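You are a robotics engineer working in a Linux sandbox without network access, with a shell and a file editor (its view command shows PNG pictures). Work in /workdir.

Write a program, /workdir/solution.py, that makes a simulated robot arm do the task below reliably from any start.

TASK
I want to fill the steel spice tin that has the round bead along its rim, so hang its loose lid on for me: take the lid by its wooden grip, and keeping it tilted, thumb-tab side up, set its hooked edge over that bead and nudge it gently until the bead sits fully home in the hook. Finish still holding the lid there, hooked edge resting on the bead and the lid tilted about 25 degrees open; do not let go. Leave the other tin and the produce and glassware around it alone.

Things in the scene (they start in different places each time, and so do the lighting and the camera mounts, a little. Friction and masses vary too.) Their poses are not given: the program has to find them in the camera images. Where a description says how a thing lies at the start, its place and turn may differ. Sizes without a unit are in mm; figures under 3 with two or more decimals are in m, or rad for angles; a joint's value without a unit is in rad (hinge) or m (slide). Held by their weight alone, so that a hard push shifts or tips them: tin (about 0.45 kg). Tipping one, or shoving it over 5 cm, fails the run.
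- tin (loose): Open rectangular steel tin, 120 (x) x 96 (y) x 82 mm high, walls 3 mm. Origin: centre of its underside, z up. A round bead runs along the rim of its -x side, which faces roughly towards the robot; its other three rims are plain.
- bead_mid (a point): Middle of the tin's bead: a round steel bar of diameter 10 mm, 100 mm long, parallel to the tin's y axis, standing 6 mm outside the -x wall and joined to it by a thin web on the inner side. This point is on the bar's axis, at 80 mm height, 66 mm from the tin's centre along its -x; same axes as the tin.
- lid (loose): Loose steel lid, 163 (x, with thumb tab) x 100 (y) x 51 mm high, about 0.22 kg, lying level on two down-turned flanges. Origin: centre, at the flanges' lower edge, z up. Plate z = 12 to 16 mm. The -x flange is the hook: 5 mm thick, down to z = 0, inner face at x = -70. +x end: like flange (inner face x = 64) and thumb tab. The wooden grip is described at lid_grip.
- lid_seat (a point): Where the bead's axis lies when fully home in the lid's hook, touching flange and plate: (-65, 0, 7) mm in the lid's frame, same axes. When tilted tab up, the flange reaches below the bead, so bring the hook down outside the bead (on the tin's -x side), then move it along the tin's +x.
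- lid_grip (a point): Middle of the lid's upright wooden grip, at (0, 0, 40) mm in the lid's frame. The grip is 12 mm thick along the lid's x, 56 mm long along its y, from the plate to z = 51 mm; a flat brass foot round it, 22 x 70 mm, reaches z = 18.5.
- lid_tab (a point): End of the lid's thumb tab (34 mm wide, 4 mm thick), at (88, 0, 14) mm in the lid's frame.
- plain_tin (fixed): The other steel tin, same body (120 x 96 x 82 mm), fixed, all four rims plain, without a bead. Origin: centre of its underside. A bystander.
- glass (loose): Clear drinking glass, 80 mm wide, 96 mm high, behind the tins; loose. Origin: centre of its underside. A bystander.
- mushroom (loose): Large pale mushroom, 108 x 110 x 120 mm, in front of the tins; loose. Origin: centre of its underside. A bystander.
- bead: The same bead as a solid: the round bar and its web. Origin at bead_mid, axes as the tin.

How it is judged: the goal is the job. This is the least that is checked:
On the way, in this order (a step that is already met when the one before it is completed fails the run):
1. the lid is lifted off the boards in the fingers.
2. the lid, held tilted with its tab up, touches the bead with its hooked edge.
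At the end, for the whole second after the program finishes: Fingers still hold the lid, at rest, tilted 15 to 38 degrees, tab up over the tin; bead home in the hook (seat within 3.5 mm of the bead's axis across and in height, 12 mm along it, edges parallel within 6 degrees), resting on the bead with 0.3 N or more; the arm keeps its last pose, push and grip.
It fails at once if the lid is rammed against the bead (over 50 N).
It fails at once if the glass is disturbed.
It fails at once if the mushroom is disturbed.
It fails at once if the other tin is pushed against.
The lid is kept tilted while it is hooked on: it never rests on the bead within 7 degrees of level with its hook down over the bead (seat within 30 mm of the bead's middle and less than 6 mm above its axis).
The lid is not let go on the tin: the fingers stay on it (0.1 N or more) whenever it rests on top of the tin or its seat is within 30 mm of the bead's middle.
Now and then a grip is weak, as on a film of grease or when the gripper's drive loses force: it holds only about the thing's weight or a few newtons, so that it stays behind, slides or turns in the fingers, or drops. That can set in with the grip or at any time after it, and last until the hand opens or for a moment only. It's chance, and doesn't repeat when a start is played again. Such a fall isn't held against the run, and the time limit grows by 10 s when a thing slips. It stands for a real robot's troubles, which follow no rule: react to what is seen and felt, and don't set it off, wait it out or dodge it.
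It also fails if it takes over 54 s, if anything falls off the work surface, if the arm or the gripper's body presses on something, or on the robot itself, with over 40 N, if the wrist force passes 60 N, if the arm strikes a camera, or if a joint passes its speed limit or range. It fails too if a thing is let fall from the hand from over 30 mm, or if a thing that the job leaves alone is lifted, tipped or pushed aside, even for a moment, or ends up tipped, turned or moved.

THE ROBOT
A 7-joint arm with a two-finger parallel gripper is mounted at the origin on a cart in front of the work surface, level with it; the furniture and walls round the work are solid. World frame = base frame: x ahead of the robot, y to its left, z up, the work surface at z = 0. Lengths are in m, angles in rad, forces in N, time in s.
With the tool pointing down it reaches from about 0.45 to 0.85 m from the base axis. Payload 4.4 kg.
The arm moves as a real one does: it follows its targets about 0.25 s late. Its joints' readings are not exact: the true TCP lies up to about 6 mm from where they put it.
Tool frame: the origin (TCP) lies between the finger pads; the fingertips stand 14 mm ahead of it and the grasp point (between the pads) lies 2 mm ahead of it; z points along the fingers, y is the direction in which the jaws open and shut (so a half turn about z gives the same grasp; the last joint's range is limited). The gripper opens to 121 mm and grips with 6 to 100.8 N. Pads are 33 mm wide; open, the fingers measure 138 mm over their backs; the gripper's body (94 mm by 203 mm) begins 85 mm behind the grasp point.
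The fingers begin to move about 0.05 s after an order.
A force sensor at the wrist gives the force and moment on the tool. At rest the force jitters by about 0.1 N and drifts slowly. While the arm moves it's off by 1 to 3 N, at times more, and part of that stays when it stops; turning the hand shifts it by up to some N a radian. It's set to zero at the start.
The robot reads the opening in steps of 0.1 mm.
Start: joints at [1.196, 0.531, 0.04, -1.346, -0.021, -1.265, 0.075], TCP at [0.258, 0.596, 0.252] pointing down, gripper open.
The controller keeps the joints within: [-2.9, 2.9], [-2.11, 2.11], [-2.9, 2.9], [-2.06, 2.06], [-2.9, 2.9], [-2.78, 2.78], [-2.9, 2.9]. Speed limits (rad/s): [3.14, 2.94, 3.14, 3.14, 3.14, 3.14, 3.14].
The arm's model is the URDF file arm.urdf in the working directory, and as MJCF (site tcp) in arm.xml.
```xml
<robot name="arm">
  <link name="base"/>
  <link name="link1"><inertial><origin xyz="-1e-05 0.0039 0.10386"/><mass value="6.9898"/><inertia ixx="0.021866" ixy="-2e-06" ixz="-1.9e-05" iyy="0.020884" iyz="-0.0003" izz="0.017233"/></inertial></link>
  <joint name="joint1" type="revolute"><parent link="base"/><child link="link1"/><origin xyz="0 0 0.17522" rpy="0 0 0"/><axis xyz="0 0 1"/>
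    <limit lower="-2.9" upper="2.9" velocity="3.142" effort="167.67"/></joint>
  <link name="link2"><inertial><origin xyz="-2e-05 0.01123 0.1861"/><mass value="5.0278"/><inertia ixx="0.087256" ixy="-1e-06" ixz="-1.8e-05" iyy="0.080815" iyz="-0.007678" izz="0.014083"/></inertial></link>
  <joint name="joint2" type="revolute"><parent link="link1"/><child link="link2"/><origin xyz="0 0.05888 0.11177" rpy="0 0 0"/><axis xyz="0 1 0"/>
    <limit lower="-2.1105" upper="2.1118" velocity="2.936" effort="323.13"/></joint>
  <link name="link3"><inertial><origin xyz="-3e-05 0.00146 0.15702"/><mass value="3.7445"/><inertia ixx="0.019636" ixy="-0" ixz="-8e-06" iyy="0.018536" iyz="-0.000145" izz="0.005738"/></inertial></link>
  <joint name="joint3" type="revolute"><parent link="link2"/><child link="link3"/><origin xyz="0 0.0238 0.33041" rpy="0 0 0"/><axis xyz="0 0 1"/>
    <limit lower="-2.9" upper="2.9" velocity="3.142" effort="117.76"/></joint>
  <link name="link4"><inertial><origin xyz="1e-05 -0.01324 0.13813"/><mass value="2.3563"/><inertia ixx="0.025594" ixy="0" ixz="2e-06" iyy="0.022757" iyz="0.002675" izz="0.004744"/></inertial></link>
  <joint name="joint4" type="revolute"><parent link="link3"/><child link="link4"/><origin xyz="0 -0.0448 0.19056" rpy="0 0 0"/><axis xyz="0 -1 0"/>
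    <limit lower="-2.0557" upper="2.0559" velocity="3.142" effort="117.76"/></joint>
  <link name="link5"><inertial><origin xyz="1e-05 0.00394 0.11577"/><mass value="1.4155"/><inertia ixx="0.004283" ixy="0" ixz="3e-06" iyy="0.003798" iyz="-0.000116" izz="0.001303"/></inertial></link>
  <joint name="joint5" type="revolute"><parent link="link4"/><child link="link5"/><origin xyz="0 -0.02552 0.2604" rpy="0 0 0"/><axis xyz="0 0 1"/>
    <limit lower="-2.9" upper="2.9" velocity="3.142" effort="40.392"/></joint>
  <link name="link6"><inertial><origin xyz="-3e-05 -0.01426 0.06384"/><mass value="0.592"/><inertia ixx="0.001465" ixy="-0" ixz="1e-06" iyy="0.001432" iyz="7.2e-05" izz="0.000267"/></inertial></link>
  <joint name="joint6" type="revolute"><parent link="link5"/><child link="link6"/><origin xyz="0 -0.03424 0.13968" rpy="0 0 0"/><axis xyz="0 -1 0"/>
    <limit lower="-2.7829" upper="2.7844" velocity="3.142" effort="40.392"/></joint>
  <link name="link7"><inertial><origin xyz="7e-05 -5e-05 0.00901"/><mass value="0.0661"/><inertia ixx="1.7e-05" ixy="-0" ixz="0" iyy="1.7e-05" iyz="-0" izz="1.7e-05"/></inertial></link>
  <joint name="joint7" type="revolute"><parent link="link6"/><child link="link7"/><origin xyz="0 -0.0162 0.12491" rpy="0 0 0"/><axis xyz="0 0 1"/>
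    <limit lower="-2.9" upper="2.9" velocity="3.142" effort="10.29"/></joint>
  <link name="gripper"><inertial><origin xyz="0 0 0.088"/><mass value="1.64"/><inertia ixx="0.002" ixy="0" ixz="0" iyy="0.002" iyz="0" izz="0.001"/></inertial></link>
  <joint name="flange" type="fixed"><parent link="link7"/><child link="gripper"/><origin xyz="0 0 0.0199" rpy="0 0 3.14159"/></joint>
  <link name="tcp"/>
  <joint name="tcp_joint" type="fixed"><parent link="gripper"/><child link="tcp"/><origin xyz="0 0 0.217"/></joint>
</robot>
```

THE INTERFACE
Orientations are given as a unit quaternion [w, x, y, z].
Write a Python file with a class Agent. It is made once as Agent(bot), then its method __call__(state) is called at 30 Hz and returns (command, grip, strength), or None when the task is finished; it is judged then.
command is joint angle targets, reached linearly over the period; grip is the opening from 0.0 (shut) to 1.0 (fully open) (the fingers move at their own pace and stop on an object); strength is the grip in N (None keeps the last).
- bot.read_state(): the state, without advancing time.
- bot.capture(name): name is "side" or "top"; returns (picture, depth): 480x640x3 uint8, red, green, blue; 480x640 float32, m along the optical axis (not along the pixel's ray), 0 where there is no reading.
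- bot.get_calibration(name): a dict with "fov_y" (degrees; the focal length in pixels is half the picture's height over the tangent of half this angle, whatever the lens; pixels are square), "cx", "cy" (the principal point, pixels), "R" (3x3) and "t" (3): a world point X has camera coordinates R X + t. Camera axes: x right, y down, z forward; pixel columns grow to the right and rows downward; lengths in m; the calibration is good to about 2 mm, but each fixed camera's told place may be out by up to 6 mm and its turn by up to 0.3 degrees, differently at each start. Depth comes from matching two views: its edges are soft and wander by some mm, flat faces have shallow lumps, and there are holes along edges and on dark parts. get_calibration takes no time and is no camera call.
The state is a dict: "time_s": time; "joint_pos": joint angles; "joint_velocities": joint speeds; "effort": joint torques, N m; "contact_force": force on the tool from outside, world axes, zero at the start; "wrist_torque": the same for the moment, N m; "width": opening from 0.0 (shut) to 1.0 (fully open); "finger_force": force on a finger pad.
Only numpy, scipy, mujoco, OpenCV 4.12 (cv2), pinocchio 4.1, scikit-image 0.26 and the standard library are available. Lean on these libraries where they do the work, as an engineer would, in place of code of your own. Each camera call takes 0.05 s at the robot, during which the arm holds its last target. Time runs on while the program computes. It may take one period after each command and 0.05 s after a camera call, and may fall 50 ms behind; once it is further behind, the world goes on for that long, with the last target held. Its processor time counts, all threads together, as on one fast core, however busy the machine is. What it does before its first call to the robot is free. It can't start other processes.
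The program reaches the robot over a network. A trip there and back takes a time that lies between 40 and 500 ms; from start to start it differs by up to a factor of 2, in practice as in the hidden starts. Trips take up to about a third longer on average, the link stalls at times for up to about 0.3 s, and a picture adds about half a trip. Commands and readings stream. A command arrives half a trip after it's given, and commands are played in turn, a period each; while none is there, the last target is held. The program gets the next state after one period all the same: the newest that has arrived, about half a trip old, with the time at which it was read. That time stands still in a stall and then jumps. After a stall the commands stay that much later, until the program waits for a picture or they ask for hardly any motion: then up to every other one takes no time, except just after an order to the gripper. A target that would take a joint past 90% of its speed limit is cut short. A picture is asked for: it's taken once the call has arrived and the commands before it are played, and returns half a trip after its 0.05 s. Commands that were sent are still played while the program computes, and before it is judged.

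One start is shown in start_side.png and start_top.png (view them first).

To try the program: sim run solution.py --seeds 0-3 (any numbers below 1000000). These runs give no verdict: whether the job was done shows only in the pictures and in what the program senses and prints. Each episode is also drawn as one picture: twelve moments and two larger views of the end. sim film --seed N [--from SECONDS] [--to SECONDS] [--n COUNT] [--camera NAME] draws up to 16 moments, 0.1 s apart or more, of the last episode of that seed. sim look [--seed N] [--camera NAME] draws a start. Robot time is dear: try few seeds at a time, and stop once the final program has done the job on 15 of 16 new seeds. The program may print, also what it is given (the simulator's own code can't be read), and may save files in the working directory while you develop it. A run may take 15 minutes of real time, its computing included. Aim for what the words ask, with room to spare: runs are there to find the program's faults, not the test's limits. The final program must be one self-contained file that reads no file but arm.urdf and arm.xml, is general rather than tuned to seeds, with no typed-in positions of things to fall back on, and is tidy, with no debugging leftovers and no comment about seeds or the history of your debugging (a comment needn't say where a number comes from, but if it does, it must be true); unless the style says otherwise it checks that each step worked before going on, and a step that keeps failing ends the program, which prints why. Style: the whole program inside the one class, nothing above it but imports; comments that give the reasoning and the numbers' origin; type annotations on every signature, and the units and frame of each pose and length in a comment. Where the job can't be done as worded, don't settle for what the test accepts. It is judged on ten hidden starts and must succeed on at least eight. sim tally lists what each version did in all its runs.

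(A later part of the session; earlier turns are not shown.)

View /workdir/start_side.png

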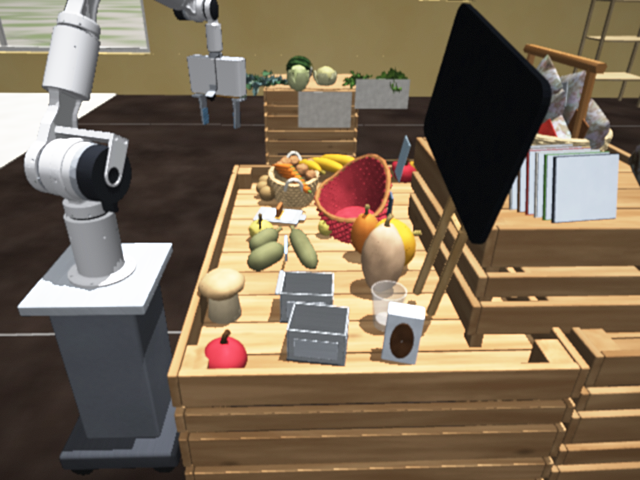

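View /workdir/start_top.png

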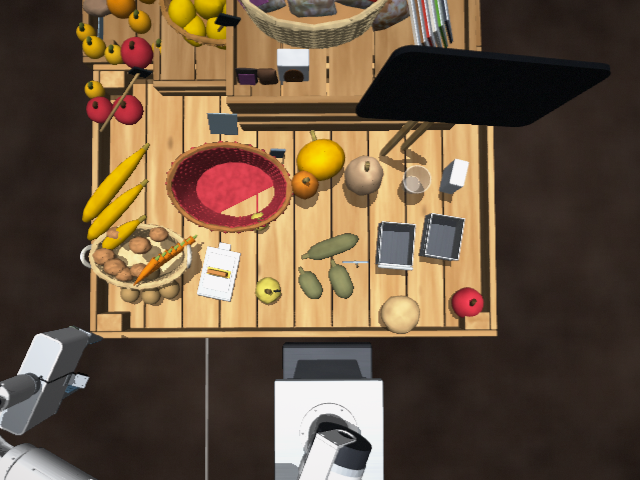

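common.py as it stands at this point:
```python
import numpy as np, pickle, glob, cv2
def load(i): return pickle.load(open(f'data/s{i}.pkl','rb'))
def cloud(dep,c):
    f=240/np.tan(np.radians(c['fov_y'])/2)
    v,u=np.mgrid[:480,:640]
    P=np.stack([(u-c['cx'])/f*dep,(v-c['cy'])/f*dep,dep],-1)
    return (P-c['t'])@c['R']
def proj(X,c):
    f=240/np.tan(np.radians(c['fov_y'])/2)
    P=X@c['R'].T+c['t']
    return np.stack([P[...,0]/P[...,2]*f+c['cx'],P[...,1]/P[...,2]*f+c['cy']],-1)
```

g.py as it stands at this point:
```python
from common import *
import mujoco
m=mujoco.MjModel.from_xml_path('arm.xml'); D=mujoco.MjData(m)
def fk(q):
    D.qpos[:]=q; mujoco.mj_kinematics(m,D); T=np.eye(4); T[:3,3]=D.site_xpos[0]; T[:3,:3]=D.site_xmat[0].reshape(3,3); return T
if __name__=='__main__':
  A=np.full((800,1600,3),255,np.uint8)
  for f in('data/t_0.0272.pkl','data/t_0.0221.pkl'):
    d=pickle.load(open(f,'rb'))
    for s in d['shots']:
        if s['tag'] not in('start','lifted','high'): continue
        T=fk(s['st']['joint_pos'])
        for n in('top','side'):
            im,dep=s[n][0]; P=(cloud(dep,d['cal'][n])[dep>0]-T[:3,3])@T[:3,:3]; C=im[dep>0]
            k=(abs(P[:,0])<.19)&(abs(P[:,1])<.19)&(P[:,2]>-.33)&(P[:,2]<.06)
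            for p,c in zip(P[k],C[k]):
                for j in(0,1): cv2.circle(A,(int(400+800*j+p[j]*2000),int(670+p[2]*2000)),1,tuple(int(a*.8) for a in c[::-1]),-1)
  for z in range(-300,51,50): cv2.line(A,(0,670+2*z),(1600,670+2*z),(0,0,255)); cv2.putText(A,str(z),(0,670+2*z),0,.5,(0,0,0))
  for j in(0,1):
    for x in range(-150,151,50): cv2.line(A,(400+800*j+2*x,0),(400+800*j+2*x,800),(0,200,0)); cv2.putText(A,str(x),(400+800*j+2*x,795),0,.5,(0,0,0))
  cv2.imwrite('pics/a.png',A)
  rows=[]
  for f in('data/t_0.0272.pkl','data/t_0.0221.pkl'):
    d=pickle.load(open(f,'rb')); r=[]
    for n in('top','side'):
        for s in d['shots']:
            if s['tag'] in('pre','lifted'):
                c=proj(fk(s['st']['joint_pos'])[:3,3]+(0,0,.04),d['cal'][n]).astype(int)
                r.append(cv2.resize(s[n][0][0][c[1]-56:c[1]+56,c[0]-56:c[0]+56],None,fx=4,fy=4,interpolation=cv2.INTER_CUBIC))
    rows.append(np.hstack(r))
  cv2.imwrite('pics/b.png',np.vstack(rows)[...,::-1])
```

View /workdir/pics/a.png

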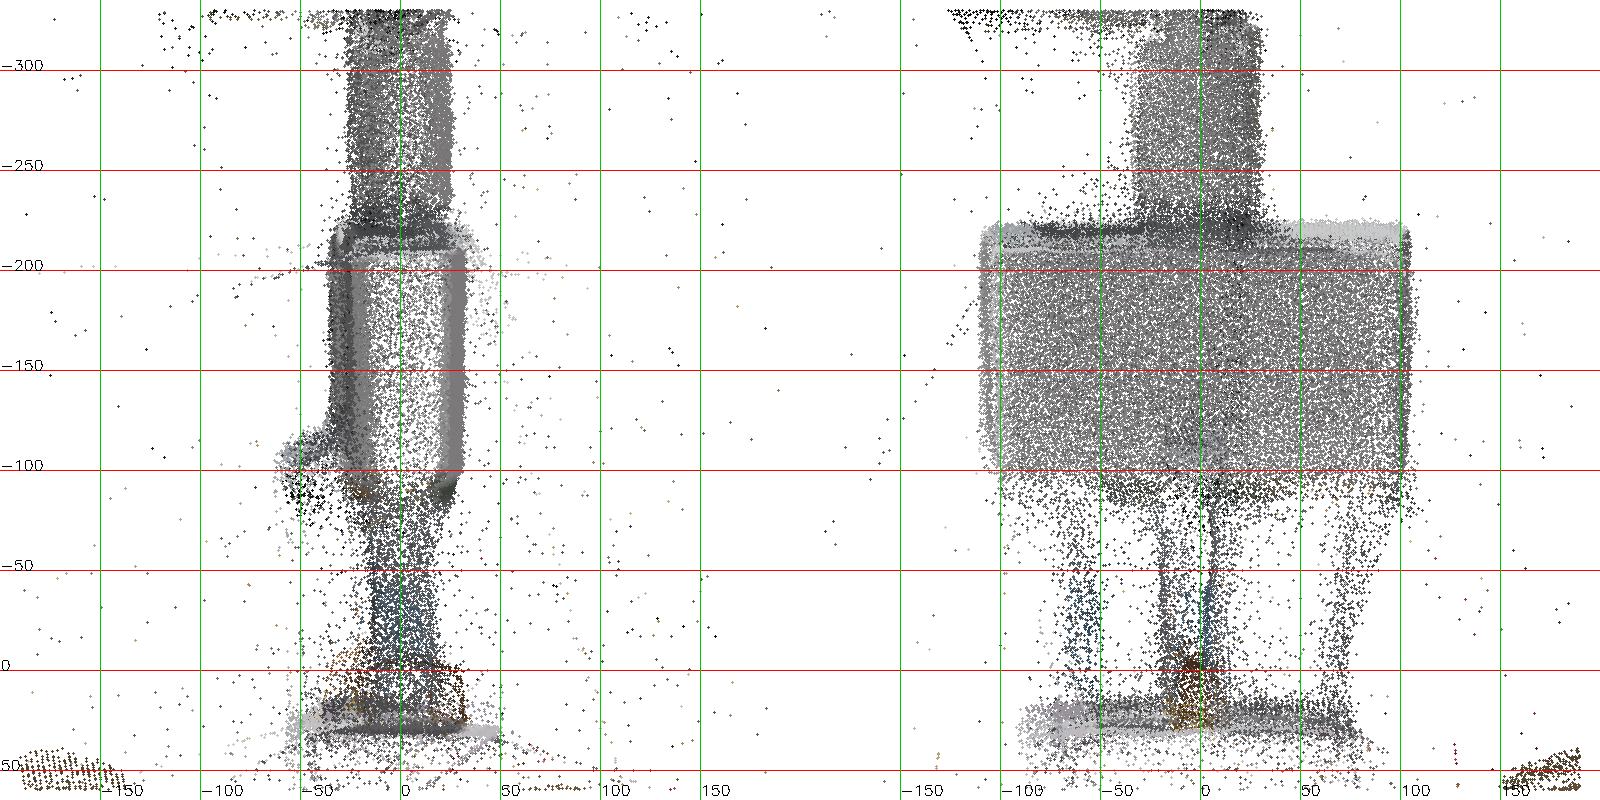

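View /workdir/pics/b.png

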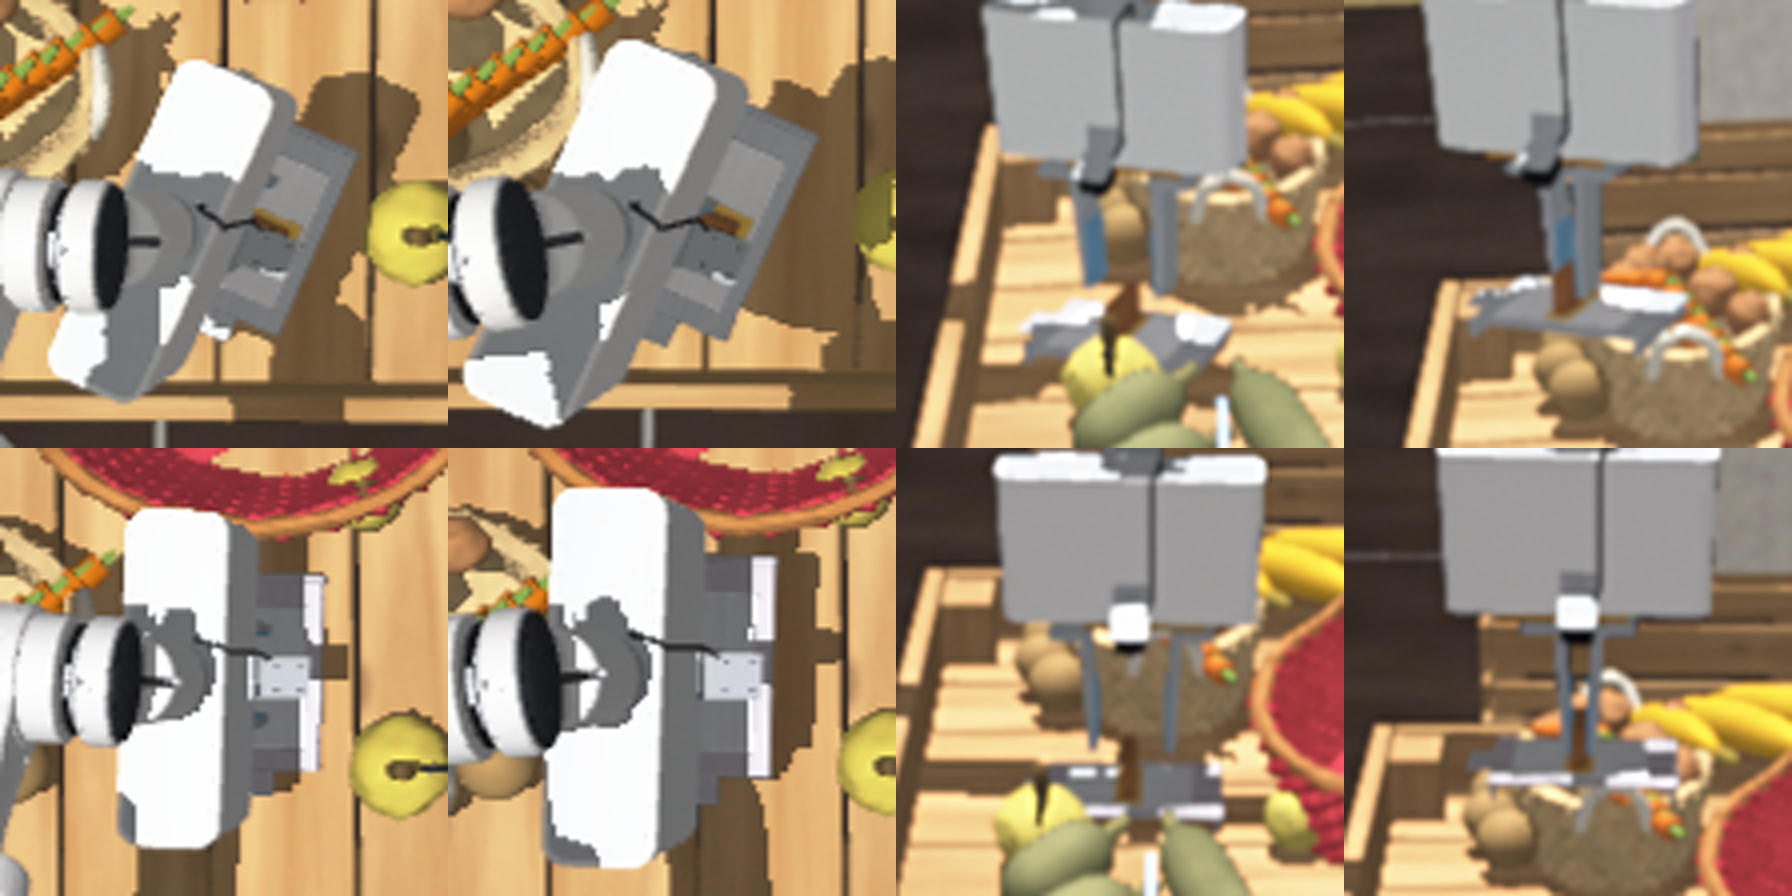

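```bash
cd /workdir; cat > solution.py <<'E'
from collections import deque
from collections.abc import Callable, Generator
from types import SimpleNamespace
from typing import Any

import cv2
import mujoco
import numpy as np
from scipy.optimize import differential_evolution, least_squares
from scipy.spatial.transform import Rotation


class Agent:
    """Hangs the loose lid on the beaded tin and keeps holding it there.

    Lengths are in m, angles in rad, forces in N, moments in N m and times in s. A pose is a
    4x4 matrix, in the world (base) frame unless its comment says otherwise. The job is written
    as generators, in which each yield is one control period.
    """

    class Failed(Exception):
        """The job cannot go on."""

    class Slipped(Exception):
        """The grip is weak, or the lid has turned in the fingers or left them."""

    class Missed(Exception):
        """A step did not have the expected effect, and may be tried again."""

    Steps = Generator[None, None, Any]

    PERIOD = 1 / 30  # s
    STROKE = 0.121  # m, the gripper's full opening

    # From the task's description of the parts.
    BEAD = (-0.066, 0.0, 0.080)  # m, tin frame: middle of the bead's axis
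    RIM = 0.082  # m, tin frame: height of the rim
    SEAT = (-0.065, 0.0, 0.007)  # m, lid frame: the bead's axis when home
    PLATE = 0.016  # m, lid frame: height of the plate's top face
    TILT = np.radians(25)  # rad, about the bead, tab up

    # Map on which things are searched for: the arm's reach in front of it.
    CELL = 0.003  # m, about one pixel of the top camera
    MAP_X = np.arange(0.30, 0.86, CELL)  # m, world
    MAP_Y = np.arange(-0.60, 0.60, CELL)  # m, world

    def __init__(self, bot: Any) -> None:
        self.bot = bot
        self.model = mujoco.MjModel.from_xml_path("arm.xml")
        self.data = mujoco.MjData(self.model)
        self.cameras = {name: self._camera(name) for name in ("top", "side")}

    # ------------------------------------------------------------------ geometry

    @staticmethod
    def _pose(shift: Any = (0, 0, 0), turn: Any = (0, 0, 0)) -> np.ndarray:
        """Pose(s) from a shift (m) and a rotation vector (rad), in the frame they are given in."""
        shift = np.asarray(shift, float)
        pose = np.tile(np.eye(4), shift.shape[:-1] + (1, 1))
        pose[..., :3, :3] = Rotation.from_rotvec(turn).as_matrix()
        pose[..., :3, 3] = shift
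        return pose

    @staticmethod
    def _apply(pose: np.ndarray, points: Any) -> np.ndarray:
        """Points (m) of a body's frame in the frame of its pose; n poses give n sets of points."""
        points = np.atleast_2d(points)
        return points @ np.swapaxes(pose[..., :3, :3], -1, -2) + pose[..., None, :3, 3]

    @staticmethod
    def _along(start: Any, end: Any) -> np.ndarray:
        """Points about 4 mm apart on a segment (m, in the frame of its ends)."""
        count = round(np.linalg.norm(np.subtract(end, start)) / 0.004)
        return np.linspace(start, end, 2 * count + 1)[1::2]

    @staticmethod
    def _inside(x: np.ndarray, y: np.ndarray, x0: float, x1: float, half: float) -> np.ndarray:
        """Whether x0 < x < x1 and |y| < half (m, all in one frame)."""
        return (x > x0) & (x < x1) & (np.abs(y) < half)

    # ------------------------------------------------------------------ cameras

    def _camera(self, name: str) -> SimpleNamespace:
        """A pinhole camera: its pose (world), focal length and centre (px), and pixel rays."""
        told = self.bot.get_calibration(name)
        pose = np.eye(4)
        pose[:3, :3] = np.transpose(told["R"])
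        pose[:3, 3] = -pose[:3, :3] @ told["t"]
        focal = 240 / np.tan(np.radians(told["fov_y"]) / 2)
        row, col = np.mgrid[:480, :640]
        rays = np.dstack([col - told["cx"], row - told["cy"], np.full(row.shape, focal)]) / focal
        return SimpleNamespace(
            pose=pose, focal=focal, centre=np.array([told["cx"], told["cy"]]),
            rays=(rays @ told["R"]).astype(np.float32),  # world axes, per m of depth
            wood=None,  # blue over red of the boards, known once they have been seen
        )

    @staticmethod
    def _project(camera: SimpleNamespace, points: np.ndarray) -> tuple[np.ndarray, np.ndarray]:
        """Pixels and depths (m, along the optical axis) of world points (m)."""
        local = (points - camera.pose[:3, 3]) @ camera.pose[:3, :3]
        return local[..., :2] / local[..., 2:] * camera.focal + camera.centre, local[..., 2]

    @staticmethod
    def _sample(image: np.ndarray, pixels: np.ndarray) -> np.ndarray:
        """The image's values at fractional pixels, given as rows x columns x 2."""
        return cv2.remap(image, pixels.astype(np.float32), None, cv2.INTER_LINEAR)

    def _look(self, name: str) -> SimpleNamespace:
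        """Take a picture and derive the images that the searches and fits work on."""
        camera = self.cameras[name]
        picture, depth = self.bot.capture(name)
        red, green, blue = cv2.split(picture.astype(np.float32))
        points = camera.rays * depth[..., None] + camera.pose[:3, 3].astype(np.float32)  # m, world
        if camera.wood is None:
            x, y, z = cv2.split(points)
            boards = (depth > 0) & (np.abs(z) < 0.015)
            boards &= self._inside(x, y, self.MAP_X[0], self.MAP_X[-1], self.MAP_Y[-1])
            camera.wood = float(np.median(blue[boards] / np.maximum(red[boards], 1)))
            # The boards are at z = 0, which removes the error in the camera's told height.
            error = np.median(z[boards])  # m
            camera.pose[2, 3] -= error
            points[..., 2] -= error
        # Blue in excess of the boards' share is zero on wood, lit or shaded, and high on steel.
        steel = blue - camera.wood * red
        grey = steel / np.maximum((1 - camera.wood) * np.maximum(red, np.maximum(green, blue)), 15)
        return SimpleNamespace(
            camera=camera, depth=depth, points=points,
            steel=cv2.GaussianBlur(steel, (0, 0), 0.6),
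            grey=np.clip(grey, 0, 1),  # 1 on steel however it is lit, 0 on wood
        )

    def _search(self, view: SimpleNamespace, plane: np.ndarray, xs: np.ndarray, ys: np.ndarray,
                layers: list[tuple[np.ndarray, Callable]], yaws: np.ndarray) -> np.ndarray:
        """Template scores [yaw, x, y] over a grid (m, plane frame) on a plane (pose, z = 0).

        Each layer is an image and a function of body x, y (m) that gives the masks in which
        that image should be high and low.
        """
        x, y = np.meshgrid(xs, ys, indexing="ij")
        pixels, _ = self._project(view.camera, self._apply(plane, np.dstack([x, y, 0 * x])))
        x, y = np.mgrid[-38:39, -38:39] * self.CELL  # m, room for the lid at any turn
        scores = np.zeros((len(yaws), len(xs), len(ys)), np.float32)
        for image, masks in layers:
            flat = self._sample(image.astype(np.float32), pixels)
            for score, cos, sin in zip(scores, np.cos(yaws), np.sin(yaws)):
                high, low = masks(x * cos + y * sin, y * cos - x * sin)
                kernel = high / high.sum() - low / max(low.sum(), 1)
                score += cv2.filter2D(flat, -1, kernel, borderType=cv2.BORDER_CONSTANT)
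        return scores

    def _fit(self, guess: np.ndarray, span: Any, score: Callable) -> tuple[np.ndarray, float]:
        """The best scoring pose within +-span (3 in m, 3 in rad, body frame) of a guessed pose.

        The search is global, because parallel edges give the scores false peaks.
        """
        span = np.asarray(span, float)
        axes = np.diag(span)[span > 0]

        def poses(x: np.ndarray) -> np.ndarray:
            step = x.T @ axes
            return guess @ self._pose(step[..., :3], step[..., 3:])

        def cost(x: np.ndarray) -> np.ndarray:
            return -score(poses(x))

        best = differential_evolution(
            cost, [(-1, 1)] * len(axes), popsize=20, maxiter=12 * len(axes), tol=0, polish=False,
            mutation=(0.4, 0.8), recombination=0.9, vectorized=True, updating="deferred",
            rng=np.random.default_rng(0))
        return poses(best.x), -best.fun

    # ------------------------------------------------------------------ tins

    def _rim_score(self, view: SimpleNamespace, beaded: bool) -> Callable:
        """A function that scores tin poses by how bright their rims are against both sides."""
        z = self.RIM
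        # m, tin frame: the middle lines of the 3 mm walls' tops, and a step across each.
        lines = [((0.0585, -0.046, z), (0.0585, 0.046, z), (0.004, 0, 0))]
        lines += [((-0.055, y, z), (0.058, y, z), (0, 0.004, 0)) for y in (-0.0465, 0.0465)]
        if not beaded:
            lines.append(((-0.0585, -0.046, z), (-0.0585, 0.046, z), (0.004, 0, 0)))
        pairs = [(self._along(a, b), self._along(a, b) + side * np.array(step))
                 for a, b, step in lines for side in (-1, 1)]
        if beaded:
            # Wall, web and bead form one bright band, from x = -57 to -71 mm.
            for x, step in ((-0.059, 0.004), (-0.069, -0.004)):
                edge = self._along((x, -0.046, z), (x, 0.046, z))
                pairs.append((edge, edge + (step, 0, 0)))
        bright, dark = (np.vstack(points) for points in zip(*pairs))

        def score(poses: np.ndarray) -> np.ndarray:
            on, off = (self._sample(view.steel, self._project(view.camera, self._apply(poses, p))[0])
                       for p in (bright, dark))
            return (on - off).mean(axis=1)

        return score

    def _find_tins(self, top: SimpleNamespace) -> tuple[np.ndarray, np.ndarray]:
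        """Poses of the beaded tin and of the plain one."""
        def walls(x: np.ndarray, y: np.ndarray) -> tuple[np.ndarray, np.ndarray]:
            ring = self._inside(x, y, -0.062, 0.062, 0.05) & ~self._inside(x, y, -0.054, 0.054, 0.042)
            return ring, self._inside(x, y, -0.04, 0.04, 0.028)

        def body(x: np.ndarray, y: np.ndarray) -> tuple[np.ndarray, np.ndarray]:
            return self._inside(x, y, -0.06, 0.06, 0.048), np.zeros(x.shape, bool)

        # Holes in the depth lie mostly along the walls, so they count as half their height.
        height = np.where(top.depth > 0, top.points[..., 2], self.RIM / 2)  # m, world
        layers = [(np.clip(height / self.RIM, 0, 1), walls),
                  (top.grey * (height > -0.01) * (height < self.RIM + 0.02), body)]
        yaws = np.radians(np.arange(-45, 46, 3))  # the bead faces roughly towards the robot
        scores = self._search(top, self._pose((0, 0, self.RIM)), self.MAP_X, self.MAP_Y, layers, yaws)
        bead = self._along((self.BEAD[0], -0.04, self.RIM), (self.BEAD[0], 0.04, self.RIM))
        span = (0.012, 0.012, 0, 0, 0, 0.07)
        found = []
        for _ in range(2):
            k, i, j = np.unravel_index(scores.argmax(), scores.shape)
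            if scores[k, i, j] < 1.1:  # tins score about 1.5, other things under 1
                raise self.Missed("two tins are not in sight")
            scores[:, max(i - 25, 0):i + 25, max(j - 25, 0):j + 25] = 0
            guess = self._pose((self.MAP_X[i], self.MAP_Y[j], 0), (0, 0, yaws[k]))
            plain, _ = self._fit(guess, span, self._rim_score(top, False))
            beaded, _ = self._fit(guess, span, self._rim_score(top, True))
            pixels, _ = self._project(top.camera, self._apply(beaded[None], bead))
            found.append((self._sample(top.grey, pixels).mean(), beaded, plain))
        # Where the bead would be, one tin shows steel and the other the boards.
        with_bead, without = found if found[0][0] > found[1][0] else found[::-1]
        self.dbg = (with_bead[0], without[0])
        if with_bead[0] < 0.6 or with_bead[0] - without[0] < 0.1:
            raise self.Missed("cannot tell which tin has the bead")
        return with_bead[1], without[2]

    def _align_side(self, side: SimpleNamespace, tin: np.ndarray, other: np.ndarray) -> None:
        """Shift the side camera so that it sees both tins (poses) where the top camera does."""
        first, second = self._rim_score(side, True), self._rim_score(side, False)

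        def score(shifts: np.ndarray) -> np.ndarray:
            return first(shifts @ tin) + second(shifts @ other)

        # m, world: at its shallow angle the side camera is less sure of y than of x.
        shift, s = self._fit(np.eye(4), (0.02, 0.03, 0, 0, 0, 0), score)
        self.dbg = (shift[:2, 3] * 1000, s)
        side.camera.pose[:3, 3] -= shift[:3, 3]

    # ------------------------------------------------------------------ lid

    def _outline_score(self, view: SimpleNamespace, guess: np.ndarray) -> Callable:
        """A function that scores lid poses near a guessed one by their outline in a view."""
        # m, lid frame: the plate's corners counter-clockwise, each with the height at which the
        # side face that follows it ends below (0 at a flange, 12 mm at the plate).
        corners = np.array([
            (-0.075, -0.050, 0.012), (0.069, -0.050, 0.0), (0.069, -0.017, 0.012),
            (0.088, -0.017, 0.012), (0.088, 0.017, 0.012), (0.069, 0.017, 0.0),
            (0.069, 0.050, 0.012), (-0.075, 0.050, 0.0)])
        camera = view.camera
        eye = self._apply(np.linalg.inv(guess), camera.pose[:3, 3])[0]  # m, lid frame
        edge, normal = [], []
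        for (x0, y0, low), (x1, y1, _) in zip(corners, np.roll(corners, -1, axis=0)):
            out = np.sign([y1 - y0, x0 - x1, 0])
            # A side face turned to the camera puts the outline at its lower edge.
            z = low if out @ (eye - (x0, y0, 0)) > 0 else self.PLATE
            points = self._along((x0, y0, z), (x1, y1, z))
            (a, b, c), _ = self._project(
                camera, self._apply(guess, [points[0], points[-1], points[0] + 0.01 * out]))
            across = np.array([a[1] - b[1], b[0] - a[0]]) / np.linalg.norm(b - a)
            edge.append(points)
            normal.append(np.tile(across * np.sign(across @ (c - a)), (len(points), 1)))
        edge, normal = np.vstack(edge), np.vstack(normal)  # m, lid frame; px, pointing outwards

        # Leave out what the hand hides: there something is over 35 mm nearer than the lid.
        nearest = cv2.erode(np.where(view.depth > 0, view.depth, 9).astype(np.float32), np.ones((5, 5)))
        pixels, depth = self._project(camera, self._apply(guess[None], edge))
        seen = (self._sample(nearest, pixels) > depth - 0.035)[0]
        if not seen.any():
            raise self.Missed("the lid is hidden")
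        edge, normal, count = edge[seen], normal[seen], len(edge)
        colour = view.steel / 100 + cv2.GaussianBlur(view.grey, (0, 0), 0.6)

        def score(poses: np.ndarray) -> np.ndarray:
            pixels, depth = self._project(camera, self._apply(poses, edge))
            total = 0
            for side in (-1, 1):
                # Colour places the edge finely. Depth is soft there, so it is read further off;
                # it tells the lid's edges from the tin's and from those of shadows.
                off = self._sample(view.depth, pixels + 3 * side * normal) - depth  # m
                total -= side * self._sample(colour, pixels + 0.7 * side * normal)
                total -= side * 0.5 * np.exp(-(off / 0.02) ** 2)
            return total.sum(axis=1) / count

        return score

    def _fit_lid(self, views: list[SimpleNamespace], guess: np.ndarray, span: Any) -> tuple[np.ndarray, float]:
        """The lid's pose within +-span (m, rad, lid frame) of a guessed one, and its score."""
        scores = [self._outline_score(view, guess) for view in views]

        def score(poses: np.ndarray) -> np.ndarray:
            return sum(one(poses) for one in scores) / len(scores)

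        return self._fit(guess, span, score)

    def _lid_planes(self, top: SimpleNamespace) -> list[np.ndarray]:
        """Poses (z = the upward normal) of the flat steel patches big enough to be the plate."""
        x, y, z = cv2.split(top.points)
        steel = (top.grey > 0.6) & (top.depth > 0) & (z > 0.008) & (z < 0.2)
        steel &= self._inside(x, y, self.MAP_X[0], self.MAP_X[-1], self.MAP_Y[-1])
        # Opening by about 20 mm removes the tins' walls, which leaves a lid lying on one.
        steel = cv2.morphologyEx(steel.astype(np.uint8), cv2.MORPH_CLOSE, np.ones((2, 2)))
        steel = cv2.erode(steel, cv2.getStructuringElement(cv2.MORPH_ELLIPSE, (5, 5)))
        count, labels, stats, _ = cv2.connectedComponentsWithStats(steel)
        planes = []
        for label in range(1, count):
            if stats[label, cv2.CC_STAT_AREA] < 300:  # px; the whole plate covers about 1700
                continue
            points = top.points[(labels == label) & (top.depth > 0)].astype(float)  # m, world
            centre = np.median(points, axis=0)
            design = np.c_[points[:, :2] - centre[:2], np.ones(len(points))]

            def residual(plane: np.ndarray) -> np.ndarray:
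                return design @ plane - points[:, 2]

            *slope, centre[2] = least_squares(residual, (0, 0, centre[2]), loss="cauchy", f_scale=0.003).x
            turn, _ = Rotation.align_vectors((-slope[0], -slope[1], 1), (0, 0, 1))
            if turn.magnitude() < 0.08 and centre[2] < self.PLATE + 0.007:
                # Level on the boards as far as depth can tell, and the drawing is more exact.
                planes.append(self._pose((centre[0], centre[1], self.PLATE)))
            else:
                planes.append(self._pose(centre, turn.as_rotvec()))
        return planes

    def _find_lid(self, top: SimpleNamespace) -> np.ndarray:
        """Pose of the lid lying grip up: on the boards or, after a fall, propped on something."""
        def plate(x: np.ndarray, y: np.ndarray) -> tuple[np.ndarray, np.ndarray]:
            lid = self._inside(x, y, -0.075, 0.069, 0.05) | self._inside(x, y, 0, 0.088, 0.017)
            foot = self._inside(x, y, -0.011, 0.011, 0.035)
            return lid & ~foot, self._inside(x, y, -0.087, 0.1, 0.062) & ~lid

        grid = np.arange(-50, 51) * self.CELL  # m, plane frame
        yaws = np.radians(np.arange(0, 360, 6))
        best, guess = 0.55, None  # a lid in full view scores about 0.85
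        for plane in self._lid_planes(top):
            off = (top.points - plane[:3, 3]) @ plane[:3, 2]  # m, above the plane
            image = top.grey * ((np.abs(off) < 0.025) | (top.depth == 0))
            scores = self._search(top, plane, grid, grid, [(image, plate)], yaws)
            k, i, j = np.unravel_index(scores.argmax(), scores.shape)
            if scores[k, i, j] > best:
                best = scores[k, i, j]
                guess = plane @ self._pose((grid[i], grid[j], -self.PLATE), (0, 0, yaws[k]))
        if guess is None:
            raise self.Missed("the lid is not in sight")
        # The tab is all that tells the ends apart, so both ways round are fitted.
        flipped = guess @ self._pose((-0.006, 0, 0), (0, 0, np.pi))
        (lid, score), (other, other_score) = (
            self._fit_lid([top], pose, (0.008, 0.008, 0, 0, 0, 0.1)) for pose in (guess, flipped))
        lid = lid if score > other_score else other
        x, y, z = self._apply(np.linalg.inv(lid), top.points[top.depth > 0]).T  # m, lid frame
        grip = z[self._inside(x, y, -0.008, 0.008, 0.025)]
        self.dbg = (best, score, other_score, np.percentile(grip, 80))
        if len(grip) < 20 or np.percentile(grip, 80) < self.PLATE + 0.012:
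            raise self.Missed("the lid does not lie with its grip up")
        return lid
E
cat > off.py <<'E'
from common import *
import time, importlib, solution
from g import fk
from scipy.spatial.transform import Rotation as Ro
class Bot:
    def __init__(s,d): s.d=d; s.cal=d['cal']
    def get_calibration(s,n): return s.cal[n]
    def capture(s,n): return s.d[n][0]
def v6(T): return np.r_[T[:3,3]*1e3,np.degrees(Ro.from_matrix(T[:3,:3]).as_rotvec())].round(1)
np.set_printoptions(suppress=True,precision=3,linewidth=200)
if __name__=='__main__':
  for s in range(8):
    a=solution.Agent(Bot(load(s))); t=[time.process_time()]
    top,side=a._look('top'),a._look('side'); t.append(time.process_time())
    tin,oth=a._find_tins(top); t.append(time.process_time()); print(s,'tin',v6(tin),v6(oth),np.array(a.dbg))
    a._align_side(side,tin,oth); t.append(time.process_time()); print('   side',a.dbg)
    lid=a._find_lid(top); t.append(time.process_time()); print('   lid',v6(lid),np.array(a.dbg),len(a._lid_planes(top)),np.diff(t))
  rows=[]
  for f in('data/t_0.0272.pkl','data/t_0.0221.pkl'):
    d=pickle.load(open(f,'rb')); b=Bot(d['shots'][0]); a=solution.Agent(b)
    top,side=a._look('top'),a._look('side'); tin,oth=a._find_tins(top); a._align_side(side,tin,oth); r=[[],[]]
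    for s in d['shots']:
        if s['tag'] not in('high','hover','touch','slid','end'): continue
        b.d=s; V=[a._look('top'),a._look('side')]; G=fk(s['st']['joint_pos'])@np.linalg.inv(d['H']); t=time.process_time()
        L,sc=a._fit_lid(V,G,(.015,.02,.015,.2,.1,.05)); t=time.process_time()-t
        B=tin@a._pose(a.BEAD,(0,-a.TILT,0))
        print(s['tag'],'inhand',v6(np.linalg.inv(G)@L),round(sc,3),'seat',v6(np.linalg.inv(B)@L@a._pose(a.SEAT)),round(t,2))
        for k,(n,v) in enumerate(zip(('top','side'),V)):
            c=a._project(v.camera,L[:3,3])[0].astype(int); im=cv2.resize(s[n][0][0][c[1]-45:c[1]+45,c[0]-45:c[0]+45],None,fx=4,fy=4,interpolation=cv2.INTER_CUBIC)
            P=np.array([(-75,-50),(69,-50),(69,-17),(88,-17),(88,17),(69,17),(69,50),(-75,50)])*1e-3
            uv=(a._project(v.camera,a._apply(L,np.c_[P,np.full(8,.016)]))[0]-c+45+.5)*4-.5
            cv2.polylines(im,[(uv*16).astype(np.int32)],True,(255,0,0),1,cv2.LINE_AA,4); r[k].append(im)
    rows+=[np.hstack(x) for x in r]
  cv2.imwrite('pics/a.png',np.vstack(rows)[...,::-1])
E
OMP_NUM_THREADS=1 python off.py
```

View /workdir/pics/a.png

```text
0 tin [ 538.3 -191.7    0.     0.     0.   -15.7] [ 548.3 -328.1    0.     0.     0.     7.2] [1.    0.013]
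   side (array([-3.964,  1.253]), np.float64(39.78031539916992))
   lid [429.5 295.8   0.    0.    0.  156.5] [0.867 1.4   1.153 0.049] 2 [0.02  0.493 0.043 0.286]
1 tin [ 561.7 -353.7    0.     0.     0.    14.1] [ 573.5 -183.9    0.     0.     0.    -3. ] [0.97  0.022]
   side (array([  7.304, -12.249]), np.float64(34.56142044067383))
   lid [411.5 305.8   0.    0.    0.   -6.6] [0.849 1.371 1.075 0.049] 4 [0.015 0.511 0.04  0.43 ]
2 tin [ 557.6 -183.1    0.     0.     0.   -13.2] [ 577.4 -324.     0.     0.     0.   -14.2] [0.992 0.605]
   side (array([-2.112,  0.136]), np.float64(36.48676300048828))
   lid [435.3 290.    5.7   3.5  -6.   31.6] [0.869 1.344 1.098 0.043] 3 [0.017 0.516 0.037 0.34 ]
3 tin [ 557.3 -350.4    0.     0.     0.     3.1] [ 556.2 -205.8    0.     0.     0.   -10.9] [1.    0.023]
   side (array([3.478, 4.547]), np.float64(42.16748046875))
   lid [485.7 278.1   0.    0.    0.  177.9] [0.84  1.539 1.271 0.043] 3 [0.016 0.5   0.042 0.317]
4 tin [ 586.8 -203.9    0.     0.     0.   -13.8] [ 565.6 -358.5    0.     0.     0.   -10.7] [1.    0.141]
   side (array([  4.901, -10.788]), np.float64(48.7001953125))
   lid [435.4 304.2   4.8   8.4   0.7 162.8] [0.864 1.487 1.207 0.044] 5 [0.014 0.498 0.044 0.48 ]
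5 tin [ 539.4 -348.8    0.     0.     0.    -7. ] [ 584.7 -183.3    0.     0.     0.   -14.8] [0.992 0.476]
   side (array([-1.193, -3.298]), np.float64(47.58251953125))
   lid [ 521.8  291.4    0.    -0.    -0.  -106. ] [0.831 1.482 1.192 0.048] 3 [0.014 0.485 0.038 0.338]
6 tin [ 559.2 -194.5    0.     0.     0.    -4. ] [ 586.3 -339.2    0.     0.     0.    -5.3] [0.991 0.199]
   side (array([3.246, 9.186]), np.float64(43.31489944458008))
   lid [420.9 260.    0.    0.    0.  -19.7] [0.843 1.366 1.088 0.046] 4 [0.014 0.523 0.039 0.416]
7 tin [ 548.5 -334.5    0.     0.     0.    -8.8] [ 567.4 -175.9    0.     0.     0.    10.4] [0.999 0.006]
   side (array([-5.859,  1.592]), np.float64(41.85411834716797))
   lid [441.5 274.8   0.    0.    0.   -9.5] [0.861 1.524 1.257 0.045] 3 [0.018 0.521 0.043 0.344]
high inhand [ 7.9  8.3  1.7 -0.6  0.5 -0.1] 0.685 seat [ 28.1   8.5 103.7  -0.6   0.5  -0.1] 0.18
hover inhand [ 6.1 10.4  0.2  0.3  0.3 -0.2] 0.664 seat [-11.7  10.6  30.6   0.3   0.3  -0.2] 0.17
touch inhand [ 5.7  9.3 -0.3  0.3  0.4  0.9] 0.654 seat [-11.8   8.1  -0.8   0.3   0.4   0.9] 0.17
slid inhand [ 5.4  9.5 -0.3  0.4  0.   0.4] 0.681 seat [17.7  9.   1.7  0.4  0.   0.3] 0.16
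end inhand [ 5.2  9.3 -0.5  0.6  0.   0.7] 0.687 seat [17.5  8.5 -4.6  0.6  0.   0.6] 0.17
high inhand [ 2.3 -7.5  1.2 -2.1  0.1  0.2] 0.762 seat [ 22.7  -8.7 102.7  -2.1   0.1   0.2] 0.18
hover inhand [ 2.1 -8.4  1.5 -1.8 -0.4  0.6] 0.695 seat [-15.7 -10.3  30.9  -1.9  -0.4   0.5] 0.17
touch inhand [ 1.7 -8.5  1.1 -1.3  0.3  0. ] 0.691 seat [-15.6 -10.3   1.3  -1.4   0.2  -0.1] 0.19
slid inhand [ 1.9 -8.   1.3 -1.5  0.   0.2] 0.761 seat [ 2.5 -9.5  3.2 -1.5  0.   0.1] 0.18
end inhand [ 1.5 -8.   1.1 -2.   0.6  0.3] 0.748 seat [ 2.4 -9.8  0.7 -2.   0.6  0.2] 0.19
```

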